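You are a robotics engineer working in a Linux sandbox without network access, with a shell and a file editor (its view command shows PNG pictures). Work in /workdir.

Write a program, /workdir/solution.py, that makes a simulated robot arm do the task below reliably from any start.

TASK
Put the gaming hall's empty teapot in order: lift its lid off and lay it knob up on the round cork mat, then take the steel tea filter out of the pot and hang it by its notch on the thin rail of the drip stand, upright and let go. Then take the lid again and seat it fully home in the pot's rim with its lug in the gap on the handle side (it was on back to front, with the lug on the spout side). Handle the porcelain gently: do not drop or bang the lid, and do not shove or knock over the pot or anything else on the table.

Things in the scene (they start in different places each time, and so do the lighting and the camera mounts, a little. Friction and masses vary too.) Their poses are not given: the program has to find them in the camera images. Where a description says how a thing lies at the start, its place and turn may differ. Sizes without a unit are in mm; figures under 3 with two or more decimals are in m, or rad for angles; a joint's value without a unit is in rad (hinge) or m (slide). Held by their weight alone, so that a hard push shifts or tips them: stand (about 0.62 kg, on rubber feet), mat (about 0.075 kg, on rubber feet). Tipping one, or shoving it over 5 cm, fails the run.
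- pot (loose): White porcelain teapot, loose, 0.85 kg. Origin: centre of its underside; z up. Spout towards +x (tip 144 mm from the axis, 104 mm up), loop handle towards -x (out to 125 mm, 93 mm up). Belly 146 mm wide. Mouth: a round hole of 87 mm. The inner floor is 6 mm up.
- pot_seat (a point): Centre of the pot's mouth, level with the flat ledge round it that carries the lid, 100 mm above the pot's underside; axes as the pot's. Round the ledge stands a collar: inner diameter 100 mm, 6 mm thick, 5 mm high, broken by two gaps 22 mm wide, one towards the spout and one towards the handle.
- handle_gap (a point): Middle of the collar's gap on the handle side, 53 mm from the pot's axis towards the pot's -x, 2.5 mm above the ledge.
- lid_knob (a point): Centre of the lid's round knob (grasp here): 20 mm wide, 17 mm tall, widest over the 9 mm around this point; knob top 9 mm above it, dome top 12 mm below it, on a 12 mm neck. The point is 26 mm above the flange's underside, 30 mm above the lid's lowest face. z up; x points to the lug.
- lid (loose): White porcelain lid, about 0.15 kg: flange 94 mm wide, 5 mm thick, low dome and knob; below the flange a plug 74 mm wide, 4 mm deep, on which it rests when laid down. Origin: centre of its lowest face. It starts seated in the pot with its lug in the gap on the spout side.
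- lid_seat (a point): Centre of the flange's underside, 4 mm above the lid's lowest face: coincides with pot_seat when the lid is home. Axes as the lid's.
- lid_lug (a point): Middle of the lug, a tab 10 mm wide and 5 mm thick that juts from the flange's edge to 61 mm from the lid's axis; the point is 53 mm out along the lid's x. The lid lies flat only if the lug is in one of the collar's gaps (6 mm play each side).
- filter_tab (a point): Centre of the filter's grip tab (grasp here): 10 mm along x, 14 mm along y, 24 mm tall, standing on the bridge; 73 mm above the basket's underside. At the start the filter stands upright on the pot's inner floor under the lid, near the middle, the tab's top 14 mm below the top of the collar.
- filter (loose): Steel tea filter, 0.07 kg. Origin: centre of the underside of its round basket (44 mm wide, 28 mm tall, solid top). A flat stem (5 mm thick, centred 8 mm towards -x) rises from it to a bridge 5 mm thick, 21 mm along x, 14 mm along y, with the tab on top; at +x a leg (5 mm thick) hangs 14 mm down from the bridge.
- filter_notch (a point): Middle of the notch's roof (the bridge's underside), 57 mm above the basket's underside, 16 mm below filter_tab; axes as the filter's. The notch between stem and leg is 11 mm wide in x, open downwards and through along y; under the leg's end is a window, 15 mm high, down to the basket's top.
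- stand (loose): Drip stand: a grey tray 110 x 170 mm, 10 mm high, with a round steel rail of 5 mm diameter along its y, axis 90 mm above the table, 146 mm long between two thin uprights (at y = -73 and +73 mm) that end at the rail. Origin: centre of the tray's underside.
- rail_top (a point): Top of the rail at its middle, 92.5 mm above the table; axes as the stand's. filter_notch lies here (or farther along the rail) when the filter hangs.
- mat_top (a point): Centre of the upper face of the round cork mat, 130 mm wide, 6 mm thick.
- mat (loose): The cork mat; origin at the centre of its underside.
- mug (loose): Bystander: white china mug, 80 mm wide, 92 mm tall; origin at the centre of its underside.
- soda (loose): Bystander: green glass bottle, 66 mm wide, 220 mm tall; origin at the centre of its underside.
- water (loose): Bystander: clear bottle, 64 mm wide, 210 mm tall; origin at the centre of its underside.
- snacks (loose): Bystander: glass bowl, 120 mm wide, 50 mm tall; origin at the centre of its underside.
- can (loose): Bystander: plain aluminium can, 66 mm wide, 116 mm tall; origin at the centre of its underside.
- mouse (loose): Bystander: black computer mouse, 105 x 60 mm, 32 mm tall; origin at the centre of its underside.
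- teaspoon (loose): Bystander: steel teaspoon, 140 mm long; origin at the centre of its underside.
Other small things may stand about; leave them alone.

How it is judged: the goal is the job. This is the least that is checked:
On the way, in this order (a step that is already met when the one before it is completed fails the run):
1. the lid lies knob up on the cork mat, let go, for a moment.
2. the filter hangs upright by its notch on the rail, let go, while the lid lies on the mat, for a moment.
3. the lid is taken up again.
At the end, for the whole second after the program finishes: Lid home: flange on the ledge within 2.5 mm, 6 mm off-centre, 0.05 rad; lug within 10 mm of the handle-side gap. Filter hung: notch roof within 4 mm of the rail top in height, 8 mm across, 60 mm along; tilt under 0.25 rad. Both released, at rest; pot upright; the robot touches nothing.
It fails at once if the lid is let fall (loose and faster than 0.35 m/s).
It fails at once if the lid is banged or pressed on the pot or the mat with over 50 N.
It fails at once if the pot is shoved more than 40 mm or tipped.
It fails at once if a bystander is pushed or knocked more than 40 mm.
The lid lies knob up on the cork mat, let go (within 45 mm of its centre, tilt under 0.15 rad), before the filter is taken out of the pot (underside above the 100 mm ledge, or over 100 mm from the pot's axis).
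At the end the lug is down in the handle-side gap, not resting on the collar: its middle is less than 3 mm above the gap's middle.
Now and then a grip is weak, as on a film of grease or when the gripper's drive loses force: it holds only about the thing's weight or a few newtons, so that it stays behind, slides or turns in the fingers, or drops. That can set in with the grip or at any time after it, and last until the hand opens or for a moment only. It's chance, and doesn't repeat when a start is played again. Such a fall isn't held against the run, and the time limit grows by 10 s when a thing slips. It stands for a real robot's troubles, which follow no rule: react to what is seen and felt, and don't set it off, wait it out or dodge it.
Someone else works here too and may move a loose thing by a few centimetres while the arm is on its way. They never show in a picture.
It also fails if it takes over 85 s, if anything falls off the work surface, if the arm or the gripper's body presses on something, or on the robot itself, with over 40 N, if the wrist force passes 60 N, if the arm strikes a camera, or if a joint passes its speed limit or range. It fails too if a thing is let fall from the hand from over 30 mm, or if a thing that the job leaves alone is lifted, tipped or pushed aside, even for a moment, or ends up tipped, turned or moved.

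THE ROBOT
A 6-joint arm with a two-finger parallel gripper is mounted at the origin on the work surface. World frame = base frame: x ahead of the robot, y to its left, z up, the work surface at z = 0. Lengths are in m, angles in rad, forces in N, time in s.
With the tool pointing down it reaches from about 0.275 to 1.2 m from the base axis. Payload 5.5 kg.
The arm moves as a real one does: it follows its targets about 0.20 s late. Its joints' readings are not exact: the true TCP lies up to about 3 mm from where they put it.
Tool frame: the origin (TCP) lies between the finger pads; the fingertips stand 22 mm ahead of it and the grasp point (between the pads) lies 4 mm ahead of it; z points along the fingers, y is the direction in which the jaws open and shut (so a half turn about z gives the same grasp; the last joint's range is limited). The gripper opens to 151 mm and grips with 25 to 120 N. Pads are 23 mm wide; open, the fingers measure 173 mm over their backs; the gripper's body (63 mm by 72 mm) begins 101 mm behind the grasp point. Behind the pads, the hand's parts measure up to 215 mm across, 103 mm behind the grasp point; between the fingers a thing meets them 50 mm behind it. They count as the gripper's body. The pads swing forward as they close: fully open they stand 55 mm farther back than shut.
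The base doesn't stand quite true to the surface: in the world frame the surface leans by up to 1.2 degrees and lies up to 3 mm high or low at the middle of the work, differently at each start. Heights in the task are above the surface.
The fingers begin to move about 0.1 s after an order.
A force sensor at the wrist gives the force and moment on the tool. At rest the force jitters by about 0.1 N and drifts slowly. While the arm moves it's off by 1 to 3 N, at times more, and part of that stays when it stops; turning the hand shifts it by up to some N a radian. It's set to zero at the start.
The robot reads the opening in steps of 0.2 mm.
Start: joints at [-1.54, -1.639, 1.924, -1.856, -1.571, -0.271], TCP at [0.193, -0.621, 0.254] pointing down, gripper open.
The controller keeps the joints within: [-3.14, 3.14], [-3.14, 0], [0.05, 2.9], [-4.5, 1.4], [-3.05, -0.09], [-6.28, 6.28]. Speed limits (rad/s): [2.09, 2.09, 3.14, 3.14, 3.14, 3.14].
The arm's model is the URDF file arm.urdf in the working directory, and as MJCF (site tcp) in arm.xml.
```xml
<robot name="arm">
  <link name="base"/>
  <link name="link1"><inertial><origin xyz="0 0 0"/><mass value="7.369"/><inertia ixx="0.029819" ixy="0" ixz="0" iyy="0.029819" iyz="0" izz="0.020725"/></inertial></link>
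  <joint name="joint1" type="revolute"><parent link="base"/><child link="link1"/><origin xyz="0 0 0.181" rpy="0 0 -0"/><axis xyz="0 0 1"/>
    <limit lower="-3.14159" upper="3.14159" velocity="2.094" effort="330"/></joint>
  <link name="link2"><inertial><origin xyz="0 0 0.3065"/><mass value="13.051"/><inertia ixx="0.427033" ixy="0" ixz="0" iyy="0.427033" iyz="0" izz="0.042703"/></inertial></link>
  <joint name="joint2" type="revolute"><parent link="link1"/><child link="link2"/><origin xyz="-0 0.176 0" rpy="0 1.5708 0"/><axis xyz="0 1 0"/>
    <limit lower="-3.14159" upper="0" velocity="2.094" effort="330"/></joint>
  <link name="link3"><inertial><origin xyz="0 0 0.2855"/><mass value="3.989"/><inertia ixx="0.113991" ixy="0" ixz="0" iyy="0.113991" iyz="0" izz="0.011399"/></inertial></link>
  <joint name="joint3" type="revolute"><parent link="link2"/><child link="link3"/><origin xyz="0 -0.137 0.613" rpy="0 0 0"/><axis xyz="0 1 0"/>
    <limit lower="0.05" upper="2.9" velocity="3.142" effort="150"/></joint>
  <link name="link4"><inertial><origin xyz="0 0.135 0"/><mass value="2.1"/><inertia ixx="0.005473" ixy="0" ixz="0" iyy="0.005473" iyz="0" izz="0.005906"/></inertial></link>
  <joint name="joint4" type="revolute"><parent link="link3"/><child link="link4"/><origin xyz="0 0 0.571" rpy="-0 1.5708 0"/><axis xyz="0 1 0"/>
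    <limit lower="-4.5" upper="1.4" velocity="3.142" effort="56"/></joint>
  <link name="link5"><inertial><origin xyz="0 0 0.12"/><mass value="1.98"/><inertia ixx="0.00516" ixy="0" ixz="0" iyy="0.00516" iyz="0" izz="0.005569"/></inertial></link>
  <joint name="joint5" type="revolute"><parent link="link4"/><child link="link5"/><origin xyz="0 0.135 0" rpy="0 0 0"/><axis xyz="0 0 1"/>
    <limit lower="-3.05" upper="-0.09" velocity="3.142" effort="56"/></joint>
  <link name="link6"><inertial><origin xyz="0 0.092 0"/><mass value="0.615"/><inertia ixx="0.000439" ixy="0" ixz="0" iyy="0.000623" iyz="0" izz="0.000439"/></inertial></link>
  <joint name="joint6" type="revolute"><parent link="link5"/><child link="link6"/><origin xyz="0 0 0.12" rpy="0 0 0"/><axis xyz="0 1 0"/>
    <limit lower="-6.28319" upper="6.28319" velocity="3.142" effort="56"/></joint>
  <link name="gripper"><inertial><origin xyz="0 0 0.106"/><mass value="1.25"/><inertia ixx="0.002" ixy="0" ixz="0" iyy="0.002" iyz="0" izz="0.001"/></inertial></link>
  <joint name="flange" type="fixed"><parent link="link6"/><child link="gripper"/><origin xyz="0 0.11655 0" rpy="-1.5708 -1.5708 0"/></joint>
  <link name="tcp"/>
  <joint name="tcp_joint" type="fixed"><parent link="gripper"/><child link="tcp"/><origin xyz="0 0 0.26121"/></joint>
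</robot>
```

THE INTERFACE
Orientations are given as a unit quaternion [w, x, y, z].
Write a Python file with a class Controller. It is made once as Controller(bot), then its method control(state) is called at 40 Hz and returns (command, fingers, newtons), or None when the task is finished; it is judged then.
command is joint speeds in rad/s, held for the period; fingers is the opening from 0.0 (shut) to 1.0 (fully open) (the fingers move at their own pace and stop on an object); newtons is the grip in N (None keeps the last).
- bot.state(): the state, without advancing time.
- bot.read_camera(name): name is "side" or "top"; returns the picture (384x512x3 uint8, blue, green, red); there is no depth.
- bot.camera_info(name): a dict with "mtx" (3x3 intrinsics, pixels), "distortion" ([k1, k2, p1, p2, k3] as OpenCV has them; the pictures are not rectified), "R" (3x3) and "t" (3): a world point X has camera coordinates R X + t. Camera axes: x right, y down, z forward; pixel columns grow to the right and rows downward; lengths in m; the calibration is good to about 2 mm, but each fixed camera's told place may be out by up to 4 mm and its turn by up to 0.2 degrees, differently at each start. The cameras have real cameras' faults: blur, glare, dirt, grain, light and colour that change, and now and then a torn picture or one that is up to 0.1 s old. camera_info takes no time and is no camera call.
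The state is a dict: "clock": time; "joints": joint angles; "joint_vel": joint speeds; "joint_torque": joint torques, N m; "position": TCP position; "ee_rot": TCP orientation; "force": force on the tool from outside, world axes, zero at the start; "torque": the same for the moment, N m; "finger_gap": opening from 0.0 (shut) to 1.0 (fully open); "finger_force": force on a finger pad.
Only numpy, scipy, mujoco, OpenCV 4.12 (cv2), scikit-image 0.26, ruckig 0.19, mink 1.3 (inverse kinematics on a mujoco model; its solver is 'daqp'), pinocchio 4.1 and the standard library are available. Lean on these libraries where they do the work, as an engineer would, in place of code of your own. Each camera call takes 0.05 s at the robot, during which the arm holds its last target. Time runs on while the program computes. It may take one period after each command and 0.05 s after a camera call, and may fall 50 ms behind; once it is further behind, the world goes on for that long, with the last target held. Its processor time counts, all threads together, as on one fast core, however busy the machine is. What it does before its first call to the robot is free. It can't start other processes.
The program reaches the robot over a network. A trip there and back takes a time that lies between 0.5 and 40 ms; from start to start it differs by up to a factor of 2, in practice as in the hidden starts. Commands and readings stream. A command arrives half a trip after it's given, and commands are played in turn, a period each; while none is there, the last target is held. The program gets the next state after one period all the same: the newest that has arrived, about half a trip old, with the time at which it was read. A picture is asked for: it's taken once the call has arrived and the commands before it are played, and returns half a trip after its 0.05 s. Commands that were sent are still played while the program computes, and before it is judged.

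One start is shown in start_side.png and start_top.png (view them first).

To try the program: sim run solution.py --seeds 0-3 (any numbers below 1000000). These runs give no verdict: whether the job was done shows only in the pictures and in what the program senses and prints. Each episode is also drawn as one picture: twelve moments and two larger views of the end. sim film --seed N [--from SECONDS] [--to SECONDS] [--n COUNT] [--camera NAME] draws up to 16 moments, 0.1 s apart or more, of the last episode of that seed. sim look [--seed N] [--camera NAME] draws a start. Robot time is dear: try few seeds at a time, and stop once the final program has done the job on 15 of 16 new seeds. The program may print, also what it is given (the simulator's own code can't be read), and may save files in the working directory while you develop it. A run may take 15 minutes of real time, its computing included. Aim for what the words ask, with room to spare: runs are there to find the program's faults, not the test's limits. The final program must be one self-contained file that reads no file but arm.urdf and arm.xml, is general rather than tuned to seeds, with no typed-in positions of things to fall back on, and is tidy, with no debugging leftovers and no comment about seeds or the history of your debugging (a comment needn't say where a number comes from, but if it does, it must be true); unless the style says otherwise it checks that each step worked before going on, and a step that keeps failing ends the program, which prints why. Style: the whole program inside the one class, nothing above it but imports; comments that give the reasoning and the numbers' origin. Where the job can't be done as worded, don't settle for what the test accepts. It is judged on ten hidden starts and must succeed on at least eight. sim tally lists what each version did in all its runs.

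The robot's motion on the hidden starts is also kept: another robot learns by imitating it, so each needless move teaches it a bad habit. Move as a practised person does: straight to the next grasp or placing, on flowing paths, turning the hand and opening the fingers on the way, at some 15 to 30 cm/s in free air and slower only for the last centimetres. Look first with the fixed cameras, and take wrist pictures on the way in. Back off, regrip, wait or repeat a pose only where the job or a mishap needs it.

```bash
cd /workdir; ls -la; cat arm.xml; sim --help; nproc
```

View /workdir/start_side.png

View /workdir/start_top.png

```text
total 532
drwxr-xr-x  3 agent agent   4096 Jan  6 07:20 .
drwxr-xr-x 23 root  root    4096 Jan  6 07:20 ..
-rw-r--r--  1 agent agent   2863 Jan  1  1970 arm.urdf
-rw-r--r--  1 agent agent   1917 Jan  1  1970 arm.xml
drwxr-xr-x  2 agent agent   4096 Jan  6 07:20 pics
-rw-r--r--  1 agent agent 298902 Jan  1  1970 start_side.png
-rw-r--r--  1 agent agent 223232 Jan  1  1970 start_top.png
<mujoco model="arm">
  <compiler angle="radian" eulerseq="XYZ"/>
  <worldbody>
    <body name="link1" pos="0 0 0.181" euler="0 0 -0">
      <joint name="joint1" axis="0 0 1" range="-3.14159 3.14159" armature="7.42"/>
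      <inertial pos="0 0 0" mass="7.369" fullinertia="0.029819 0.029819 0.020725 0 0 0"/>
      <body name="link2" pos="-0 0.176 0" euler="0 1.5708 0">
        <joint name="joint2" axis="0 1 0" range="-3.14159 0" armature="7.43"/>
        <inertial pos="0 0 0.3065" mass="13.051" fullinertia="0.427033 0.427033 0.042703 0 0 0"/>
        <body name="link3" pos="0 -0.137 0.613" euler="0 0 0">
          <joint name="joint3" axis="0 1 0" range="0.05 2.9" armature="2.79"/>
          <inertial pos="0 0 0.2855" mass="3.989" fullinertia="0.113991 0.113991 0.011399 0 0 0"/>
          <body name="link4" pos="0 0 0.571" euler="-0 1.5708 0">
            <joint name="joint4" axis="0 1 0" range="-4.5 1.4" armature="0.85"/>
            <inertial pos="0 0.135 0" mass="2.1" fullinertia="0.005473 0.005473 0.005906 0 0 0"/>
            <body name="link5" pos="0 0.135 0" euler="0 0 0">
              <joint name="joint5" axis="0 0 1" range="-3.05 -0.09" armature="0.842"/>
              <inertial pos="0 0 0.12" mass="1.98" fullinertia="0.00516 0.00516 0.005569 0 0 0"/>
              <body name="link6" pos="0 0 0.12" euler="0 0 0">
                <joint name="joint6" axis="0 1 0" range="-6.28319 6.28319" armature="0.833"/>
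                <inertial pos="0 0.092 0" mass="0.615" fullinertia="0.000439 0.000623 0.000439 0 0 0"/>
                <body name="gripper" pos="0 0.11655 0" euler="-1.5708 -1.5708 0">
                  <inertial pos="0 0 0.106" mass="1.25" diaginertia="0.002 0.002 0.001"/>
                  <site name="tcp" pos="0 0 0.26121"/>
                </body>
              </body>
            </body>
          </body>
        </body>
      </body>
    </body>
  </worldbody>
</mujoco>usage: sim [-h] {run,look,film,tally} ...

positional arguments:
  {run,look,film,tally}

options:
  -h, --help            show this help message and exit
4
```

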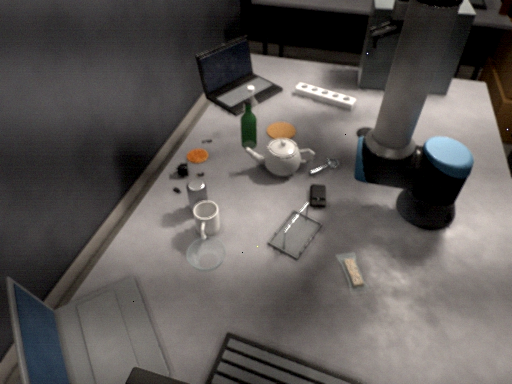

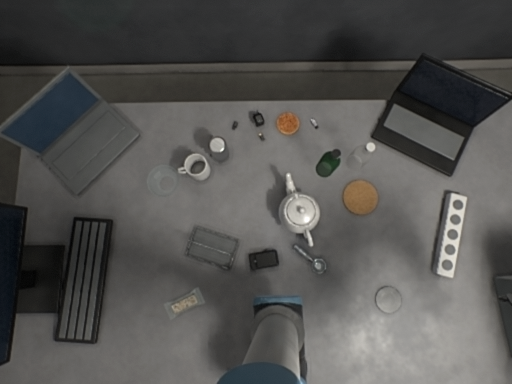

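```bash
cd /workdir; for c in run look film tally; do sim $c --help; done; ls pics; sim tally; python -c "import sys;print(sys.version)"; python -c "import matplotlib" ; which sim; lscpu | head -20
```

```text
usage: sim run [-h] [--seeds SEEDS] [--film] program

positional arguments:
  program

options:
  -h, --help     show this help message and exit
  --seeds SEEDS
  --film
usage: sim look [-h] [--seed SEED] [--camera CAMERA]

options:
  -h, --help       show this help message and exit
  --seed SEED
  --camera CAMERA
usage: sim film [-h] [--seed SEED] [--from START] [--to STOP] [--n N]
                [--camera CAMERA]

options:
  -h, --help       show this help message and exit
  --seed SEED
  --from START
  --to STOP
  --n N
  --camera CAMERA
usage: sim tally [-h] [program]

positional arguments:
  program

options:
  -h, --help  show this help message and exit
no runs yet
3.13.15 (main, Aug  5 2026, 12:25:43) [GCC 15.3.0]
/bin/sim
Traceback (most recent call last):
  File "<string>", line 1, in <module>
    import matplotlib
ModuleNotFoundError: No module named 'matplotlib'
bash: lscpu: command not found
```

```bash
cd /workdir; mkdir -p dev data; cat > dev/cap.py <<'E'
import numpy as np, pickle, os, time
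class Controller:
    def __init__(s, bot):
        s.bot=bot
        d={'state':bot.state()}
        for c in ('top','side'):
            d[c+'_info']=bot.camera_info(c); d[c]=[]
        for i in range(5):
            for c in ('top','side'):
                d[c].append(bot.read_camera(c))
        print(d['state']); print(bot.state()['clock'])
        for c in ('top','side'): print(d[c+'_info'])
        n=len(os.listdir('/workdir/data'))
        pickle.dump(d,open('/workdir/data/c%02d.pkl'%n,'wb')); print('saved',n)
    def control(s, st): return None
E
time sim run dev/cap.py --seeds 0-1; ls data pics
```

```text
seed 0: ran (1.82 s)
  peaks (forces smoothed over 0.04 s; joint_speed as a share of its limit): {'wrist_N': 0.04, 'joint_speed': 0.0}
  printed:
    {'clock': 0.0, 'joints': array([-1.54000871, -1.63870467,  1.92421663, -1.85629679, -1.57080011,
           -0.27102282]), 'joint_vel': array([ 6.88357427e-04, -6.49221703e-04, -1.28555631e-03, -6.99170900e-04,
           -1.01237472e-03,  9.29443805e-05]), 'joint_torque': array([-3.60764733e-01, -3.93340844e+01, -4.73929259e+01, -4.57035675e+00,
           -1.64173297e-03,  1.41341236e-03]), 'position': array([ 0.19319487, -0.62063142,  0.2540023 ]), 'ee_rot': array([-3.35406721e-06,  8.05372365e-01, -5.92769224e-01, -5.03628312e-06]), 'force': array([0., 0., 0.]), 'torque': array([-5.38505407e-05, -7.57694312e-04,  4.58337169e-04]), 'finger_force': 0.0, 'finger_gap': 0.9994562334217507}
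    0.5167
    {'mtx': array([[341.14133333,   0.        , 255.5       ],
           [  0.        , 341.14133333, 191.5       ],
           [  0.        ,   0.        ,   1.        ]]), 'distortion': array([-0.05,  0.06,  0.  ,  0.  ,  0.  ]), 'R': array([[-0.00589218, -0.99994106, -0.00911952],
           [-0.98691844,  0.00728428, -0.16105569],
           [ 0.16111262,  0.00805125, -0.98690319]]), 't': array([0.06508562, 0.60014276, 1.1474948 ])}
    {'mtx': array([[381.6 ,   0.  , 261.5 ],
           [  0.  , 381.6 , 171.02],
           [  0.  ,   0.  ,   1.  ]]), 'distortion': array([ 0.16, -0.22,  0.  ,  0.  ,  0.  ]), 'R': array([[-0.95011637, -0.31169596,  0.01115853],
           [-0.21671105,  0.6340065 , -0.74234229],
           [ 0.22431052, -0.70772974, -0.66992791]]), 't': array([0.58227634, 0.16317983, 1.31565566])}
    saved 1
seed 1: ran (1.82 s)
  peaks (forces smoothed over 0.04 s; joint_speed as a share of its limit): {'wrist_N': 0.03, 'joint_speed': 0.0}
  printed:
    {'clock': 0.0, 'joints': array([-1.53999812, -1.63869492,  1.92420188, -1.85630738, -1.57079706,
           -0.27099459]), 'joint_vel': array([-1.16792617e-04,  3.12820510e-04, -1.28389705e-03,  7.51856422e-05,
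            1.74742248e-03,  1.41953469e-03]), 'joint_torque': array([ 7.09007392e-01, -4.03080827e+01, -4.72049051e+01, -4.53286838e+00,
            5.43501956e-02,  3.18294174e-03]), 'position': array([ 0.19320298, -0.62064199,  0.25400732]), 'ee_rot': array([ 1.83674905e-06,  8.05367139e-01, -5.92776325e-01,  9.74375692e-07]), 'force': array([0., 0., 0.]), 'torque': array([0.00878211, 0.0058544 , 0.00330919]), 'finger_force': 0.0, 'finger_gap': 0.9994562334217507}
    0.5167
    {'mtx': array([[341.14133333,   0.        , 255.5       ],
           [  0.        , 341.14133333, 191.5       ],
           [  0.        ,   0.        ,   1.        ]]), 'distortion': array([-0.05,  0.06,  0.  ,  0.  ,  0.  ]), 'R': array([[-0.02000913, -0.99979884, -0.0013838 ],
           [-0.98795508,  0.01998448, -0.15344507],
           [ 0.15344185, -0.00170318, -0.98815621]]), 't': array([0.08633407, 0.59879095, 1.17460005])}
    {'mtx': array([[381.6 ,   0.  , 261.5 ],
           [  0.  , 381.6 , 171.02],
           [  0.  ,   0.  ,   1.  ]]), 'distortion': array([ 0.16, -0.22,  0.  ,  0.  ,  0.  ]), 'R': array([[-9.59357209e-01, -2.82194262e-01, -3.80561933e-04],
           [-1.88762018e-01,  6.42723070e-01, -7.42479600e-01],
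           [ 2.09768078e-01, -7.12231321e-01, -6.69868569e-01]]), 't': array([0.58930768, 0.13544943, 1.34307795])}
    saved 0
2 run
data:
c00.pkl
c01.pkl

pics:

real	0m5.544s
user	0m0.022s
sys	0m0.000s
```

```bash
cd /workdir; mv data/c01.pkl data/s0.pkl; mv data/c00.pkl data/s1.pkl; cat > dev/cap.py <<'E'
import numpy as np, pickle, os, time
class Controller:
    def __init__(s, bot):
        d={'state':bot.state()}
        for c in ('top','side'):
            d[c+'_info']=bot.camera_info(c); d[c]=[]
        for i in range(5):
            for c in ('top','side'):
                d[c].append(bot.read_camera(c))
        n='%06d'%int(abs(d['top_info']['t'][0])*1e6)
        pickle.dump(d,open('/workdir/data/k%s.pkl'%n,'wb')); print('saved',n, d['state']['joints'].round(2), bot.state()['clock'])
    def control(s, st): return None
E
sim run dev/cap.py --seeds 2-13 | tee /tmp/o.txt | grep -v peaks| grep -v printed; python - <<'E'
import re,os
t=open('/tmp/o.txt').read()
for s,n in re.findall(r'seed (\d+):.*?saved (\d+)',t,re.S): os.rename(f'/workdir/data/k{n}.pkl',f'/workdir/data/s{s}.pkl')
E
cat > dev/mont.py <<'E'
import pickle,cv2,numpy as np,sys
for c in ('top','side'):
    ims=[]
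    for s in range(12):
        d=pickle.load(open(f'data/s{s}.pkl','rb')); im=d[c][0].copy(); cv2.putText(im,str(s),(5,20),0,.7,(0,255,255),2); ims.append(im)
    cv2.imwrite(f'pics/m_{c}.png',np.vstack([np.hstack(ims[i*3:i*3+3]) for i in range(4)]))
E
python dev/mont.py
```

View /workdir/pics/m_top.png

View /workdir/pics/m_side.png

```text
seed 2: ran (1.82 s)
    saved 052078 [-1.54 -1.64  1.92 -1.86 -1.57 -0.27] 0.5167
seed 3: ran (1.82 s)
    saved 076332 [-1.54 -1.64  1.92 -1.86 -1.57 -0.27] 0.525
seed 4: ran (1.82 s)
    saved 073774 [-1.54 -1.64  1.92 -1.86 -1.57 -0.27] 0.5167
seed 5: ran (1.82 s)
    saved 072648 [-1.54 -1.64  1.92 -1.86 -1.57 -0.27] 0.525
seed 6: ran (1.82 s)
    saved 053021 [-1.54 -1.64  1.92 -1.86 -1.57 -0.27] 0.525
seed 7: ran (1.82 s)
    saved 070048 [-1.54 -1.64  1.92 -1.86 -1.57 -0.27] 0.525
seed 8: ran (1.82 s)
    saved 039705 [-1.54 -1.64  1.92 -1.86 -1.57 -0.27] 0.5167
seed 9: ran (1.82 s)
    saved 083857 [-1.54 -1.64  1.92 -1.86 -1.57 -0.27] 0.5167
seed 10: ran (1.82 s)
    saved 042768 [-1.54 -1.64  1.92 -1.86 -1.57 -0.27] 0.5167
seed 11: ran (1.82 s)
    saved 088469 [-1.54 -1.64  1.92 -1.86 -1.57 -0.27] 0.5167
seed 12: ran (1.82 s)
    saved 059972 [-1.54 -1.64  1.92 -1.86 -1.57 -0.27] 0.5167
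seed 13: ran (1.82 s)
    saved 079627 [-1.54 -1.64  1.92 -1.86 -1.57 -0.27] 0.5167
12 run
```

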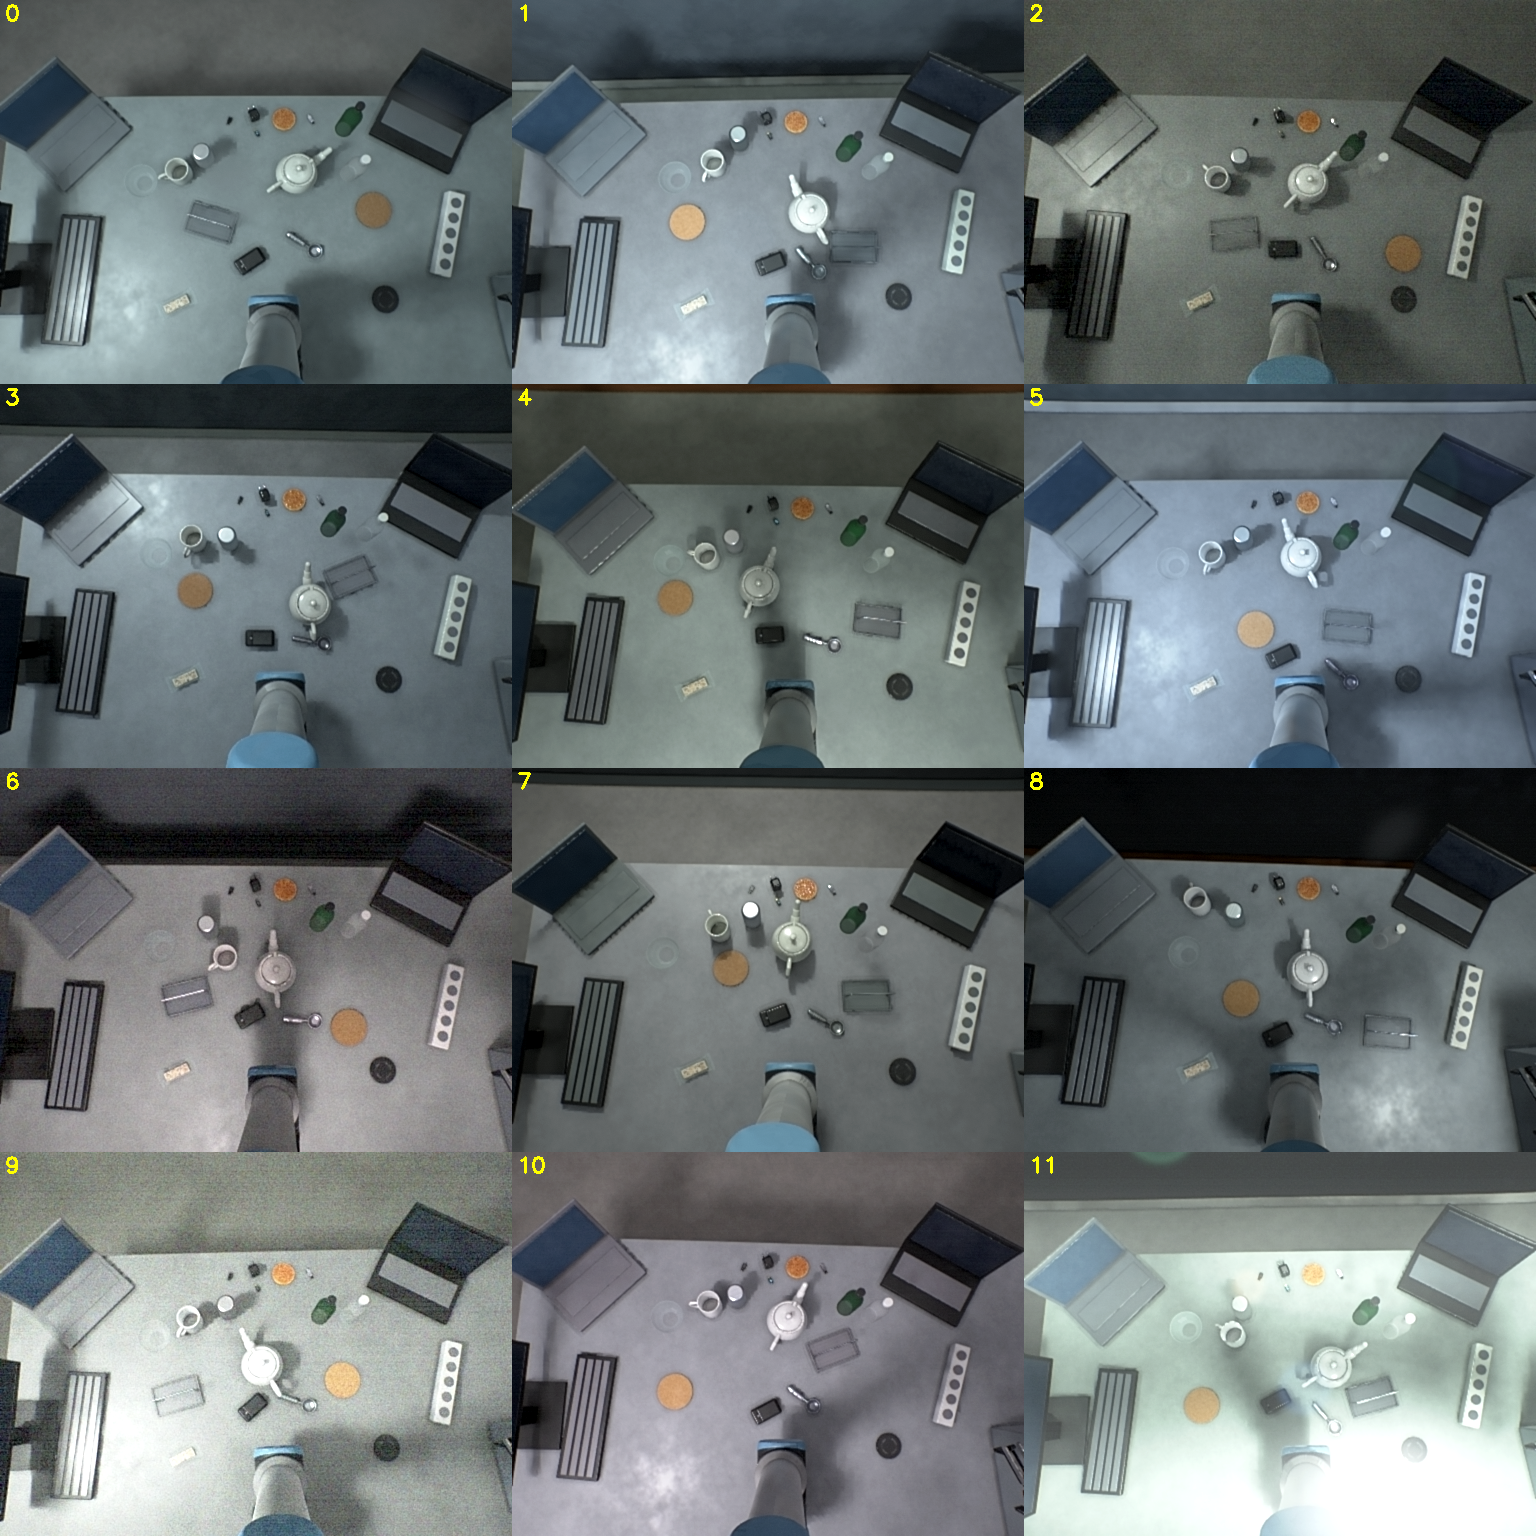

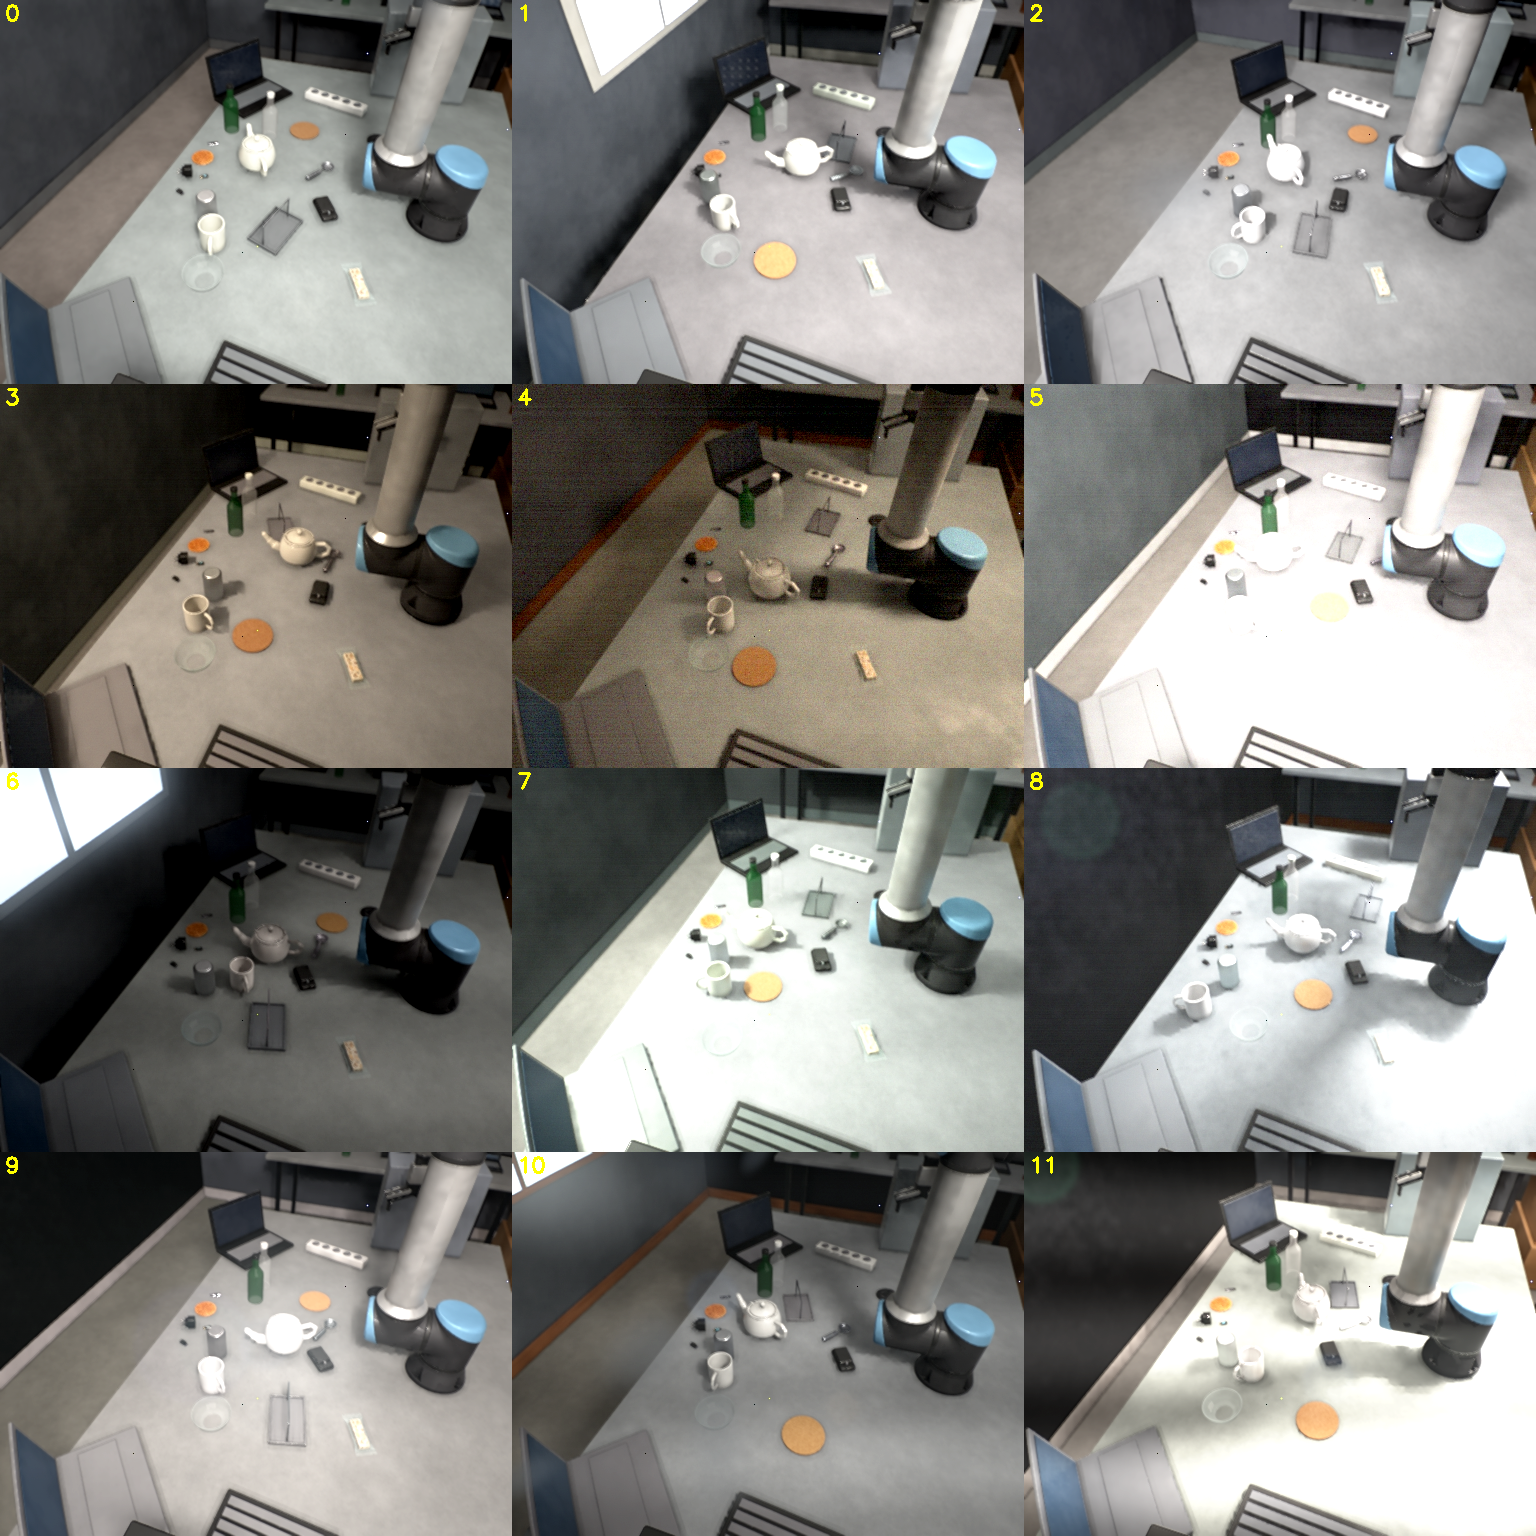

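```bash
cd /workdir; cat > dev/common.py <<'E'
import pickle,cv2,numpy as np
def load(s): return pickle.load(open(f'/workdir/data/s{s}.pkl','rb'))
def proj(info,X):
    X=np.asarray(X,float); sh=X.shape[:-1]
    c=X.reshape(-1,3)@info['R'].T+info['t']; p=c[:,:2]/c[:,2:]; r2=(p**2).sum(1,keepdims=True); k=info['distortion']
    p=p*(1+k[0]*r2+k[1]*r2**2+k[4]*r2**3); K=info['mtx']
    return (p*[K[0,0],K[1,1]]+K[:2,2]).reshape(*sh,2)
def back(info,uv,z):
    p=cv2.undistortPoints(np.array(uv,float).reshape(-1,1,2),info['mtx'],info['distortion']).reshape(-1,2)
    d=np.c_[p,np.ones(len(p))]@info['R']; o=-info['R'].T@info['t']
    return o+d*((z-o[2])/d[:,2])[:,None]
def crop(im,uv,r,k):
    M=np.array([[1/k,0,uv[0]-r],[0,1/k,uv[1]-r]])
    return cv2.warpAffine(im,M,(int(2*r*k),int(2*r*k)),flags=cv2.INTER_CUBIC|cv2.WARP_INVERSE_MAP)
def stretch(im):
    lo,hi=np.percentile(im,[.3,99.9]); return np.clip((im-lo)/(hi-lo+1e-6)*255,0,255).astype(np.uint8)
def grid(ims,n):
    ims=list(ims)
    while len(ims)%n: ims.append(np.zeros_like(ims[0]))
    return np.vstack([np.hstack(ims[i:i+n]) for i in range(0,len(ims),n)])
POT=[(296,174),(297,213),(284,184),(309,220),(248,201),(277,173),(275,204),(281,173),(284,203),(261,213),(275,171),(307,214)]
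ST=[(211,221),(342,246),(210,234),(351,193),(366,236),(324,243),(187,228),(355,228),(363,263),(177,243),(321,198),(348,243)]
E
cat > dev/z.py <<'E'
from common import *
o=[];o2=[]
for s in range(12):
    d=load(s); T=np.mean(d['top'],0).astype(np.float32); S=np.mean(d['side'],0).astype(np.float32)
    P=back(d['top_info'],POT[s],.08)[0]; Q=back(d['top_info'],ST[s],.01)[0]
    print(s,P.round(3),Q.round(3),(-d['top_info']['R'].T@d['top_info']['t']).round(3),(-d['side_info']['R'].T@d['side_info']['t']).round(3))
    o+= [stretch(crop(T,POT[s],48,4)),stretch(crop(S,proj(d['side_info'],P),48,4))]
    o2+= [stretch(crop(T,ST[s],40,4.8)),stretch(crop(S,proj(d['side_info'],Q+[0,0,.03]),40,4.8))]
cv2.imwrite('pics/zp.png',grid(o[:16],4));cv2.imwrite('pics/zs.png',grid(o2[:16],4))
E
python dev/z.py
```

View /workdir/pics/zp.png

View /workdir/pics/zs.png

```text
0 [ 0.656 -0.079  0.08 ] [0.501 0.221 0.01 ] [0.408 0.051 1.23 ] [0.293 1.009 0.996]
1 [ 0.517 -0.067  0.08 ] [ 0.401 -0.234  0.01 ] [0.413 0.076 1.253] [0.309 1.036 1.   ]
2 [ 0.626 -0.037  0.08 ] [0.451 0.223 0.01 ] [0.398 0.076 1.252] [0.285 1.023 1.03 ]
3 [ 0.479 -0.097  0.08 ] [ 0.587 -0.261  0.01 ] [0.39  0.069 1.248] [0.253 1.036 0.979]
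4 [0.565 0.107 0.08 ] [ 0.451 -0.323  0.01 ] [0.408 0.067 1.259] [0.32  1.012 1.014]
5 [ 0.649 -0.012  0.08 ] [ 0.406 -0.178  0.01 ] [0.402 0.066 1.24 ] [0.277 1.014 1.017]
6 [ 0.558 -0.007  0.08 ] [0.474 0.306 0.01 ] [0.447 0.057 1.247] [0.308 1.015 1.004]
7 [ 0.658 -0.002  0.08 ] [ 0.48  -0.271  0.01 ] [0.378 0.047 1.233] [0.266 0.998 1.016]
8 [ 0.557 -0.043  0.08 ] [ 0.354 -0.34   0.01 ] [0.432 0.087 1.245] [0.315 1.025 1.02 ]
9 [0.527 0.052 0.08 ] [0.433 0.357 0.01 ] [0.417 0.083 1.255] [0.32  1.043 1.002]
10 [ 0.648 -0.009  0.08 ] [ 0.564 -0.185  0.01 ] [0.445 0.058 1.263] [0.324 1.03  1.033]
11 [ 0.511 -0.093  0.08 ] [ 0.412 -0.249  0.01 ] [0.39  0.076 1.255] [0.291 1.025 1.012]
```

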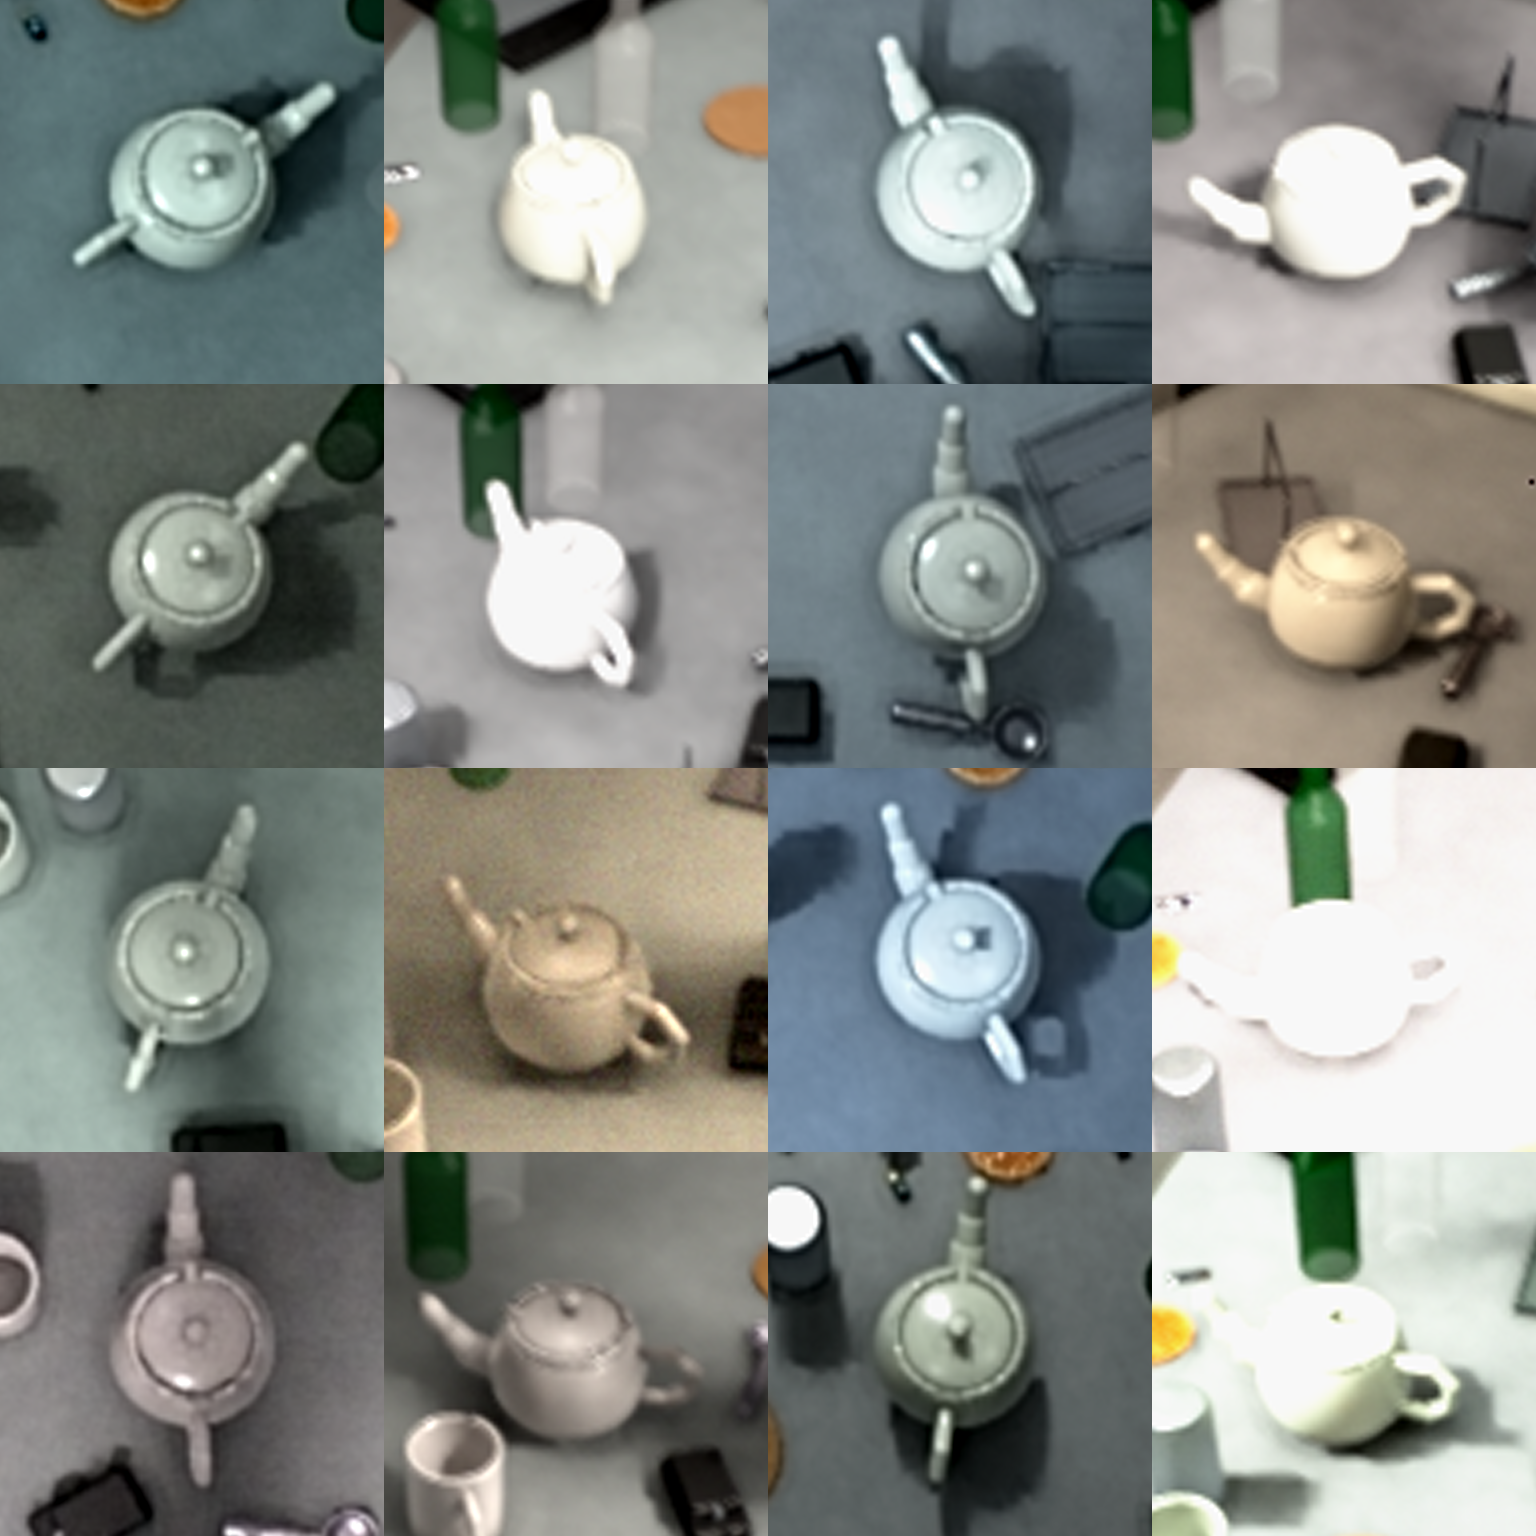

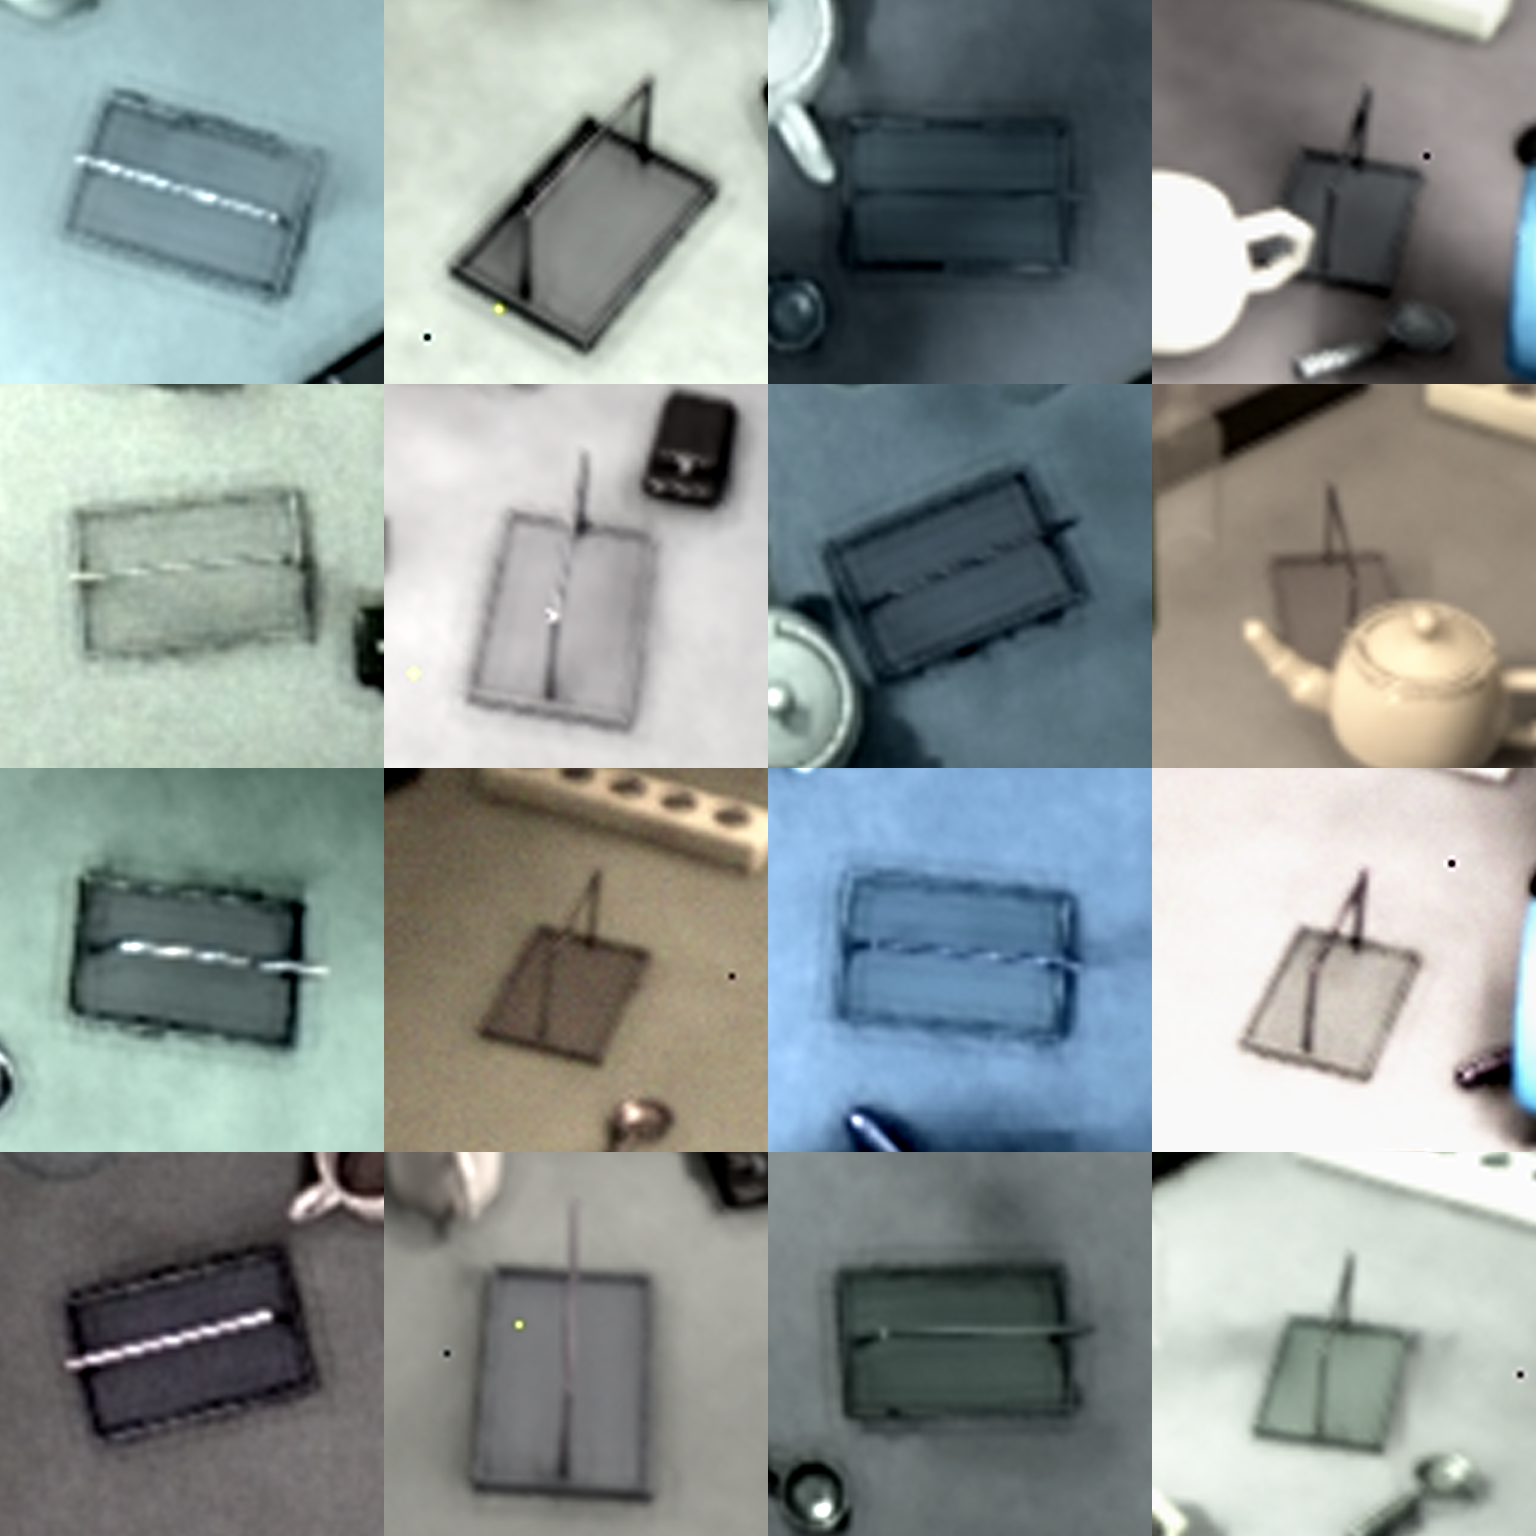

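```bash
cd /workdir; cat > dev/shape.py <<'E'
# rough pot pose from hand-picked starts, then average the pot's mid-plane over starts to read its shape
from common import *
from scipy.optimize import minimize
from scipy.ndimage import map_coordinates as mc
def gray(ims): return np.mean(ims,0).mean(2).astype(np.float32)
def Rz(a): c,s=np.cos(a),np.sin(a); return np.array([[c,-s,0],[s,c,0],[0,0,1]])
a=np.linspace(0,2*np.pi,72,endpoint=False); U=np.c_[np.cos(a),np.sin(a),0*a]
poses={}; outs=[]
acc=0
for s in range(12):
    d=load(s); G=gray(d['top']); I=d['top_info']
    f=lambda X:mc(G,proj(I,X)[...,::-1].reshape(-1,2).T,order=1)
    def ring(p): c=np.r_[p,.104]; return np.mean(np.tanh((2*f(c+.0485*U)-f(c+.044*U)-f(c+.053*U))/30))
    P=back(I,POT[s],.104)[0][:2]
    g=np.mgrid[-.016:.016:.002,-.016:.016:.002].reshape(2,-1).T+P
    p=min(g,key=ring); p=minimize(ring,p,method='Nelder-Mead',options=dict(initial_simplex=p+np.array([[0,0],[.001,0],[0,.001]]),xatol=1e-5)).x
    A=np.array([[.13,0,.092],[.135,0,.098],[.12,0,.08],[-.09,0,.088],[-.1,0,.085],[-.11,0,.07]])
    def sp(y): X=lambda o:(A+[0,o,0])@Rz(y).T+np.r_[p,0]; return -np.sum(2*f(X(0))-f(X(.014))-f(X(-.014)))
    y=min(np.arange(-1.5,1.5,.005),key=sp); poses[s]=np.r_[p,y]; print(s,poses[s].round(4))
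    xs,zs=np.meshgrid(np.arange(-.16,.16,.0005),np.arange(.16,-.03,-.0005))
    X=np.stack([xs,0*xs,zs],-1)@Rz(y).T+np.r_[p,0]
    uv=proj(d['side_info'],X).astype(np.float32)
    im=stretch(cv2.remap(np.mean(d['side'],0).astype(np.float32),uv[...,0],uv[...,1],cv2.INTER_CUBIC))
    for x in range(0,640,40): im[::4,x]=(0,0,255)
    for z in range(0,380,40): im[z,::4]=(0,0,255)
    if s in(1,3,6,8,9,7): outs.append(im)
    xs,ys=np.meshgrid(np.arange(-.16,.16,.0005),np.arange(.095,-.095,-.0005))
    X=np.stack([xs,ys,0*xs+.09],-1)@Rz(y).T+np.r_[p,0]; uv=proj(I,X).astype(np.float32)
    acc=acc+stretch(cv2.remap(np.mean(d['top'],0).astype(np.float32),uv[...,0],uv[...,1],cv2.INTER_CUBIC)).astype(float)
outs.append(stretch(acc)[:380,:640])
cv2.imwrite('pics/a.png',grid([o[:380,:640] for o in outs],2)); pickle.dump(poses,open('dev/poses.pkl','wb'))
E
python dev/shape.py
```

View /workdir/pics/a.png

```text
0 [ 0.6655 -0.0819 -0.995 ]
1 [ 0.5238 -0.069   0.455 ]
2 [ 0.636 -0.038 -0.74 ]
3 [ 0.4813 -0.1014  0.1   ]
4 [ 0.5673  0.1122 -0.39  ]
5 [ 0.6563 -0.0111  0.44  ]
6 [ 0.5625 -0.0077  0.07  ]
7 [ 0.6624  0.002  -0.115 ]
8 [ 0.5604 -0.0432  0.075 ]
9 [0.5315 0.0504 0.51  ]
10 [ 0.6304 -0.0131 -0.315 ]
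11 [ 0.5117 -0.0952 -1.01  ]
```

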